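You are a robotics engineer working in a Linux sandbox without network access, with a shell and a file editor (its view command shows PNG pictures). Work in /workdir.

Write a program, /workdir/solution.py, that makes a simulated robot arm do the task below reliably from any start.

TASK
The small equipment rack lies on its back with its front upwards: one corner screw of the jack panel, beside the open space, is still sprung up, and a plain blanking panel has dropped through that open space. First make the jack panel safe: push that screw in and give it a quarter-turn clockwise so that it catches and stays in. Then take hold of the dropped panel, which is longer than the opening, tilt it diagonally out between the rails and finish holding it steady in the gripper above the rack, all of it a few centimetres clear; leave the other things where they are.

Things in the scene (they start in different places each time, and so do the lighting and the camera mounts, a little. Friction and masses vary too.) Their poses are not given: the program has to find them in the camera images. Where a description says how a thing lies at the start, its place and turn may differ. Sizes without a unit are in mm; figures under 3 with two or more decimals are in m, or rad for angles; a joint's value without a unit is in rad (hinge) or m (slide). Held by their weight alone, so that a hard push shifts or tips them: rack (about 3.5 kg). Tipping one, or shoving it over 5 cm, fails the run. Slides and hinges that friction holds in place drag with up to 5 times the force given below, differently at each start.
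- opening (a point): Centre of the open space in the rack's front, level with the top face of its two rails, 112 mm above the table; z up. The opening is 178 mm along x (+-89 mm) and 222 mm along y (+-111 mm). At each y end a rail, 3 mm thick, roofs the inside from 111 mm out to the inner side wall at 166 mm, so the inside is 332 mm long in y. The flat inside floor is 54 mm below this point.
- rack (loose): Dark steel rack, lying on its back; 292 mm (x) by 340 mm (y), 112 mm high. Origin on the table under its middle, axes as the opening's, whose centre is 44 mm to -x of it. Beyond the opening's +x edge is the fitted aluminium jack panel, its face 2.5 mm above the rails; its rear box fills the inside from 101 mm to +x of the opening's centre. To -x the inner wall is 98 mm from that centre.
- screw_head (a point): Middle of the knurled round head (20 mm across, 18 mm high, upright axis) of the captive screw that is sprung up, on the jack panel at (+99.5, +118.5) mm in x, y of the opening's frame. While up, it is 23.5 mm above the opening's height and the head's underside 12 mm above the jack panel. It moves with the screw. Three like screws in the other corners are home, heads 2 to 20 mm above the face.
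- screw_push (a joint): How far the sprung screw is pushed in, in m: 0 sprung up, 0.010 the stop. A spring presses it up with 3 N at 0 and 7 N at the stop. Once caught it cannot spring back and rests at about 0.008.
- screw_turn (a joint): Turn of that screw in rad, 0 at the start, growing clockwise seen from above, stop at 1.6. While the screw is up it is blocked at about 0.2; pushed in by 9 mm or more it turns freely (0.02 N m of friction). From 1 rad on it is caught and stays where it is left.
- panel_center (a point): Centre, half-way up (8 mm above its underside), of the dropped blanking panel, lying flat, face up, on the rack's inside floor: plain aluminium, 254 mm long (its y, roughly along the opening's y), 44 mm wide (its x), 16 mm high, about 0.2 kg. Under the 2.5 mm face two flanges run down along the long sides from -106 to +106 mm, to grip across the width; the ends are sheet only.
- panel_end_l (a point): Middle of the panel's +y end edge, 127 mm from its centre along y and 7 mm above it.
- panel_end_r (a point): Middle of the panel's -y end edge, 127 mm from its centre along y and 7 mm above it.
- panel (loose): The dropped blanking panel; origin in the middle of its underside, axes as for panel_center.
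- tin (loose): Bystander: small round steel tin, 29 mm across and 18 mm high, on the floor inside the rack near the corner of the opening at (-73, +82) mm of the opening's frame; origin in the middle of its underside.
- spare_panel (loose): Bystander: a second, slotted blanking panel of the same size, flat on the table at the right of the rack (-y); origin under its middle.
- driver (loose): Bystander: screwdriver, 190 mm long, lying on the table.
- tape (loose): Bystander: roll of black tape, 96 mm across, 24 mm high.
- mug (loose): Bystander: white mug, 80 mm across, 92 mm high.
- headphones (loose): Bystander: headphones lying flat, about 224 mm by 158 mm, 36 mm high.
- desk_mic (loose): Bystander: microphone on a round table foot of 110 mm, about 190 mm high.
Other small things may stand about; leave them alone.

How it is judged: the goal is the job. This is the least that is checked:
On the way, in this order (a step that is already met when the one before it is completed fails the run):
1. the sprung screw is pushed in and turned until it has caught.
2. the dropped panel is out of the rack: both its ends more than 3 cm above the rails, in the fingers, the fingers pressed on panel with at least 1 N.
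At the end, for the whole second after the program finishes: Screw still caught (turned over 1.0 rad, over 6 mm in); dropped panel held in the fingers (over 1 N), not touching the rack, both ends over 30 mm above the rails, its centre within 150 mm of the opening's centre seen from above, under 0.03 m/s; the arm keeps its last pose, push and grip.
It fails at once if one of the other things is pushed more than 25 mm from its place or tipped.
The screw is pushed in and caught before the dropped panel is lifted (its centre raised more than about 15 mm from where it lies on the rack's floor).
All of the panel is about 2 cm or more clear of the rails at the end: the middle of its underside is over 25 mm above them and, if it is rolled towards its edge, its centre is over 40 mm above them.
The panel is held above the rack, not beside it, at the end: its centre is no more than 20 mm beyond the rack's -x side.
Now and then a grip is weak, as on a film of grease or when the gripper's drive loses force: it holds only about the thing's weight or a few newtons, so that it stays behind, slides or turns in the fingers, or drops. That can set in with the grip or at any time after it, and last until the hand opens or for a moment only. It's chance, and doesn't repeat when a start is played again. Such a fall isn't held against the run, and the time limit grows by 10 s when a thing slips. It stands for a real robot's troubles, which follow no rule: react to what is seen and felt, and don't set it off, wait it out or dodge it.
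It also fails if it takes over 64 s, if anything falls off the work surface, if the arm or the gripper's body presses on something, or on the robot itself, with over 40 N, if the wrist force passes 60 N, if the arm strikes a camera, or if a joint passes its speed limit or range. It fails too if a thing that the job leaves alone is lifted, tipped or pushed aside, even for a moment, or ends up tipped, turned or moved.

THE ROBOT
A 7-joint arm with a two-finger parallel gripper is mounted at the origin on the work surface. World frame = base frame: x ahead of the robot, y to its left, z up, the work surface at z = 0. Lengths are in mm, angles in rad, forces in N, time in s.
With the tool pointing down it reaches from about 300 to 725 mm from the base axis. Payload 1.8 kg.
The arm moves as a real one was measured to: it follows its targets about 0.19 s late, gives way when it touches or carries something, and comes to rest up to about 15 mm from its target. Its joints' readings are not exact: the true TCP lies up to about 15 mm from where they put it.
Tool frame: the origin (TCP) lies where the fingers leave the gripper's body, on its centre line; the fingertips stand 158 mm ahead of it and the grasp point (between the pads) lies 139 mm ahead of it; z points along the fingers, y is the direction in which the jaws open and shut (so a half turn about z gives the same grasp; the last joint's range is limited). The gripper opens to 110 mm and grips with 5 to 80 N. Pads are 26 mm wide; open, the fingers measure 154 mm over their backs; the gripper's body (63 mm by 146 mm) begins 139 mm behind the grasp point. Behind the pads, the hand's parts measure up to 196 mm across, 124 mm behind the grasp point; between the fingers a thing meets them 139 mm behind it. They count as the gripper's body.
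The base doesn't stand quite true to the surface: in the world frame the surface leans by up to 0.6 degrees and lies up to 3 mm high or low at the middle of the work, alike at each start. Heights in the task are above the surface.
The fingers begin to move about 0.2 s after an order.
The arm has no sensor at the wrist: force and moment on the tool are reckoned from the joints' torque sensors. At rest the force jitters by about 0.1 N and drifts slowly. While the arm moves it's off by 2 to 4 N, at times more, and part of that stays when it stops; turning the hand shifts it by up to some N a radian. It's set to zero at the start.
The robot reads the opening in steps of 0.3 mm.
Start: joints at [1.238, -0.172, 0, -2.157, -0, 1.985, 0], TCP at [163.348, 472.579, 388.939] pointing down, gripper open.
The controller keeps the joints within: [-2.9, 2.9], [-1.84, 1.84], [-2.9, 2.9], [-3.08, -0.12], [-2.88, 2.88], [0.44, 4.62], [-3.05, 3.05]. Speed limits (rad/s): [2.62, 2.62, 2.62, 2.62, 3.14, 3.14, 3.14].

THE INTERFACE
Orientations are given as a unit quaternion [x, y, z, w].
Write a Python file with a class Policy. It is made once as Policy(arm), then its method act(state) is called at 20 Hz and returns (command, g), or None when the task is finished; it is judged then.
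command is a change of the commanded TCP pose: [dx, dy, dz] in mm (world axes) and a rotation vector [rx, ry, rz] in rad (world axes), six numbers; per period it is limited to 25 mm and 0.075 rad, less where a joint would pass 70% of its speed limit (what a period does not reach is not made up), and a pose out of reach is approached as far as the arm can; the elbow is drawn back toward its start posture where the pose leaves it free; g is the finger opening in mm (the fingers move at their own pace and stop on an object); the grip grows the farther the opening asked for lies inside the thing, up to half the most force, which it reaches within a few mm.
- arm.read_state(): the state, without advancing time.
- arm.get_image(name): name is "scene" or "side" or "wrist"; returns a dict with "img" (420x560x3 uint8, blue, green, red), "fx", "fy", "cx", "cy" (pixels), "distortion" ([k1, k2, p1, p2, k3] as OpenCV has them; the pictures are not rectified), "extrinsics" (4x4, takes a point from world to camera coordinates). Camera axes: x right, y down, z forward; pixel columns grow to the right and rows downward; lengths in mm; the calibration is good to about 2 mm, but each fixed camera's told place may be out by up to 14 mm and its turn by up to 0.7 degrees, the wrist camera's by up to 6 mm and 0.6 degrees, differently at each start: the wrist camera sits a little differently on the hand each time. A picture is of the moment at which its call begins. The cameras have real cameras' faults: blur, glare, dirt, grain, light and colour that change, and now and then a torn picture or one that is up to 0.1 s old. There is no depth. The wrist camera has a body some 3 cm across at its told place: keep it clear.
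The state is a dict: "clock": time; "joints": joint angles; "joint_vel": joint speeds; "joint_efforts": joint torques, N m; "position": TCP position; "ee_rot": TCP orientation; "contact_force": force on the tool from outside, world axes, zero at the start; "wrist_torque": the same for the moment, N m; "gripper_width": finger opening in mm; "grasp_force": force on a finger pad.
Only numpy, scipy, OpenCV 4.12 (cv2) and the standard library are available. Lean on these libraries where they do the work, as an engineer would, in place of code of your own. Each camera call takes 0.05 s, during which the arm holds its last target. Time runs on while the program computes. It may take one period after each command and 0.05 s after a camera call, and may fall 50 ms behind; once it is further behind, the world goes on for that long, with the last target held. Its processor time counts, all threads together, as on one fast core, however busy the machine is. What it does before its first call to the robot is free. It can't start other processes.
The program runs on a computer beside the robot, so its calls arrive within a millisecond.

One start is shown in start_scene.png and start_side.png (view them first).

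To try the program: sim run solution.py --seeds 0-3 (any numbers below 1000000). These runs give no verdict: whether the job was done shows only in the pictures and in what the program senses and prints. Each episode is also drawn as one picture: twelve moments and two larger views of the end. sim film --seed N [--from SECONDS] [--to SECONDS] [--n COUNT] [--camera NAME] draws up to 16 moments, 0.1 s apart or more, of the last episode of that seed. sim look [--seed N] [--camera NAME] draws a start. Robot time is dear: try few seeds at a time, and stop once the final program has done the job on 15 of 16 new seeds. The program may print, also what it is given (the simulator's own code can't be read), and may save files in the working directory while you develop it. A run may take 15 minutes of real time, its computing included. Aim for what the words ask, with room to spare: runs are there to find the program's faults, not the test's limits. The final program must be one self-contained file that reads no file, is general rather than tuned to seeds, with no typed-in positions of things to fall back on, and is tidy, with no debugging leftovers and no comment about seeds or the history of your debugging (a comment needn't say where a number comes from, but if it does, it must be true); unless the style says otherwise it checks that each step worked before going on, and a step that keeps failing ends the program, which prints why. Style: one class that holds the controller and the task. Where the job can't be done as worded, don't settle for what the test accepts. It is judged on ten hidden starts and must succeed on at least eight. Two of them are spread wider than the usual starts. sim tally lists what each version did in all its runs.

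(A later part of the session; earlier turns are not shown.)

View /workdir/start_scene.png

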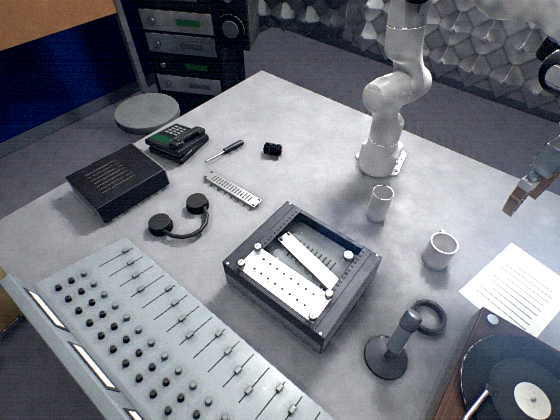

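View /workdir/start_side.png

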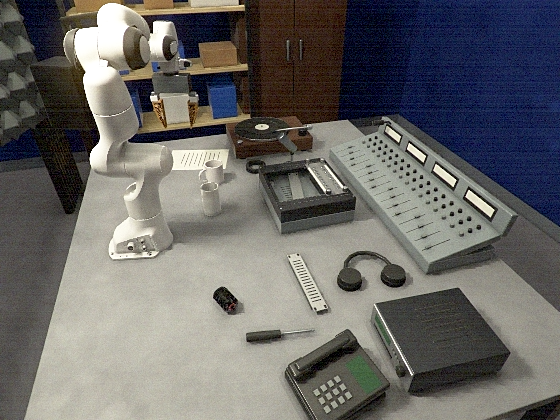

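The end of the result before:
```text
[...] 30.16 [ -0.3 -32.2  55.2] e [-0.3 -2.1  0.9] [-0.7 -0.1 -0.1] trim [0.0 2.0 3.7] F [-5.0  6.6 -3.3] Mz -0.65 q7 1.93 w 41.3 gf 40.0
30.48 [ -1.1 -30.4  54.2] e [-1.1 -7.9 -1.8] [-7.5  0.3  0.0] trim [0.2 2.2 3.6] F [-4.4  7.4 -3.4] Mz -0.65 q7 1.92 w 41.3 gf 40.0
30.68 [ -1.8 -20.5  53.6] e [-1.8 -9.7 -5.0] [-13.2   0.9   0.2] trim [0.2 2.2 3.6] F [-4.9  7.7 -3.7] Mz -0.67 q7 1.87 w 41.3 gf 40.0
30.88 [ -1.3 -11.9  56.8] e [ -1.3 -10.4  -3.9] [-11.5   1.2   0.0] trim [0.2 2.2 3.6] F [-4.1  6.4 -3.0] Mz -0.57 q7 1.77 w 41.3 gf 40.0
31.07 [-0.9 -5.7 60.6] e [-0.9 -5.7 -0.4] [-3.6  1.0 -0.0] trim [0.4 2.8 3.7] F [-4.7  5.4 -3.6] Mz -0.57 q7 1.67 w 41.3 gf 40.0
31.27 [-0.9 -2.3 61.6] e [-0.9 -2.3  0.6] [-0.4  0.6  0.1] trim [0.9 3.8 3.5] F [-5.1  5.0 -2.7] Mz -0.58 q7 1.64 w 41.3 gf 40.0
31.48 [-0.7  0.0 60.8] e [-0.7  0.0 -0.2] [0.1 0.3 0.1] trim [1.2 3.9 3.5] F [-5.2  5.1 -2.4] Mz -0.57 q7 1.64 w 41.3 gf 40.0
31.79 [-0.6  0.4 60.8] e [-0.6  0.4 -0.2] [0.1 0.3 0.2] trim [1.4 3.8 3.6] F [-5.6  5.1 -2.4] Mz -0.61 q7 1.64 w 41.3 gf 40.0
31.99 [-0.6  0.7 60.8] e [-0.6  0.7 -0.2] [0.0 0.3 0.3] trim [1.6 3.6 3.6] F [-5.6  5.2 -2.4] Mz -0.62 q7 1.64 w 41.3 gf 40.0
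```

View /workdir/pics/a.png

View /workdir/pics/film_7_1.png

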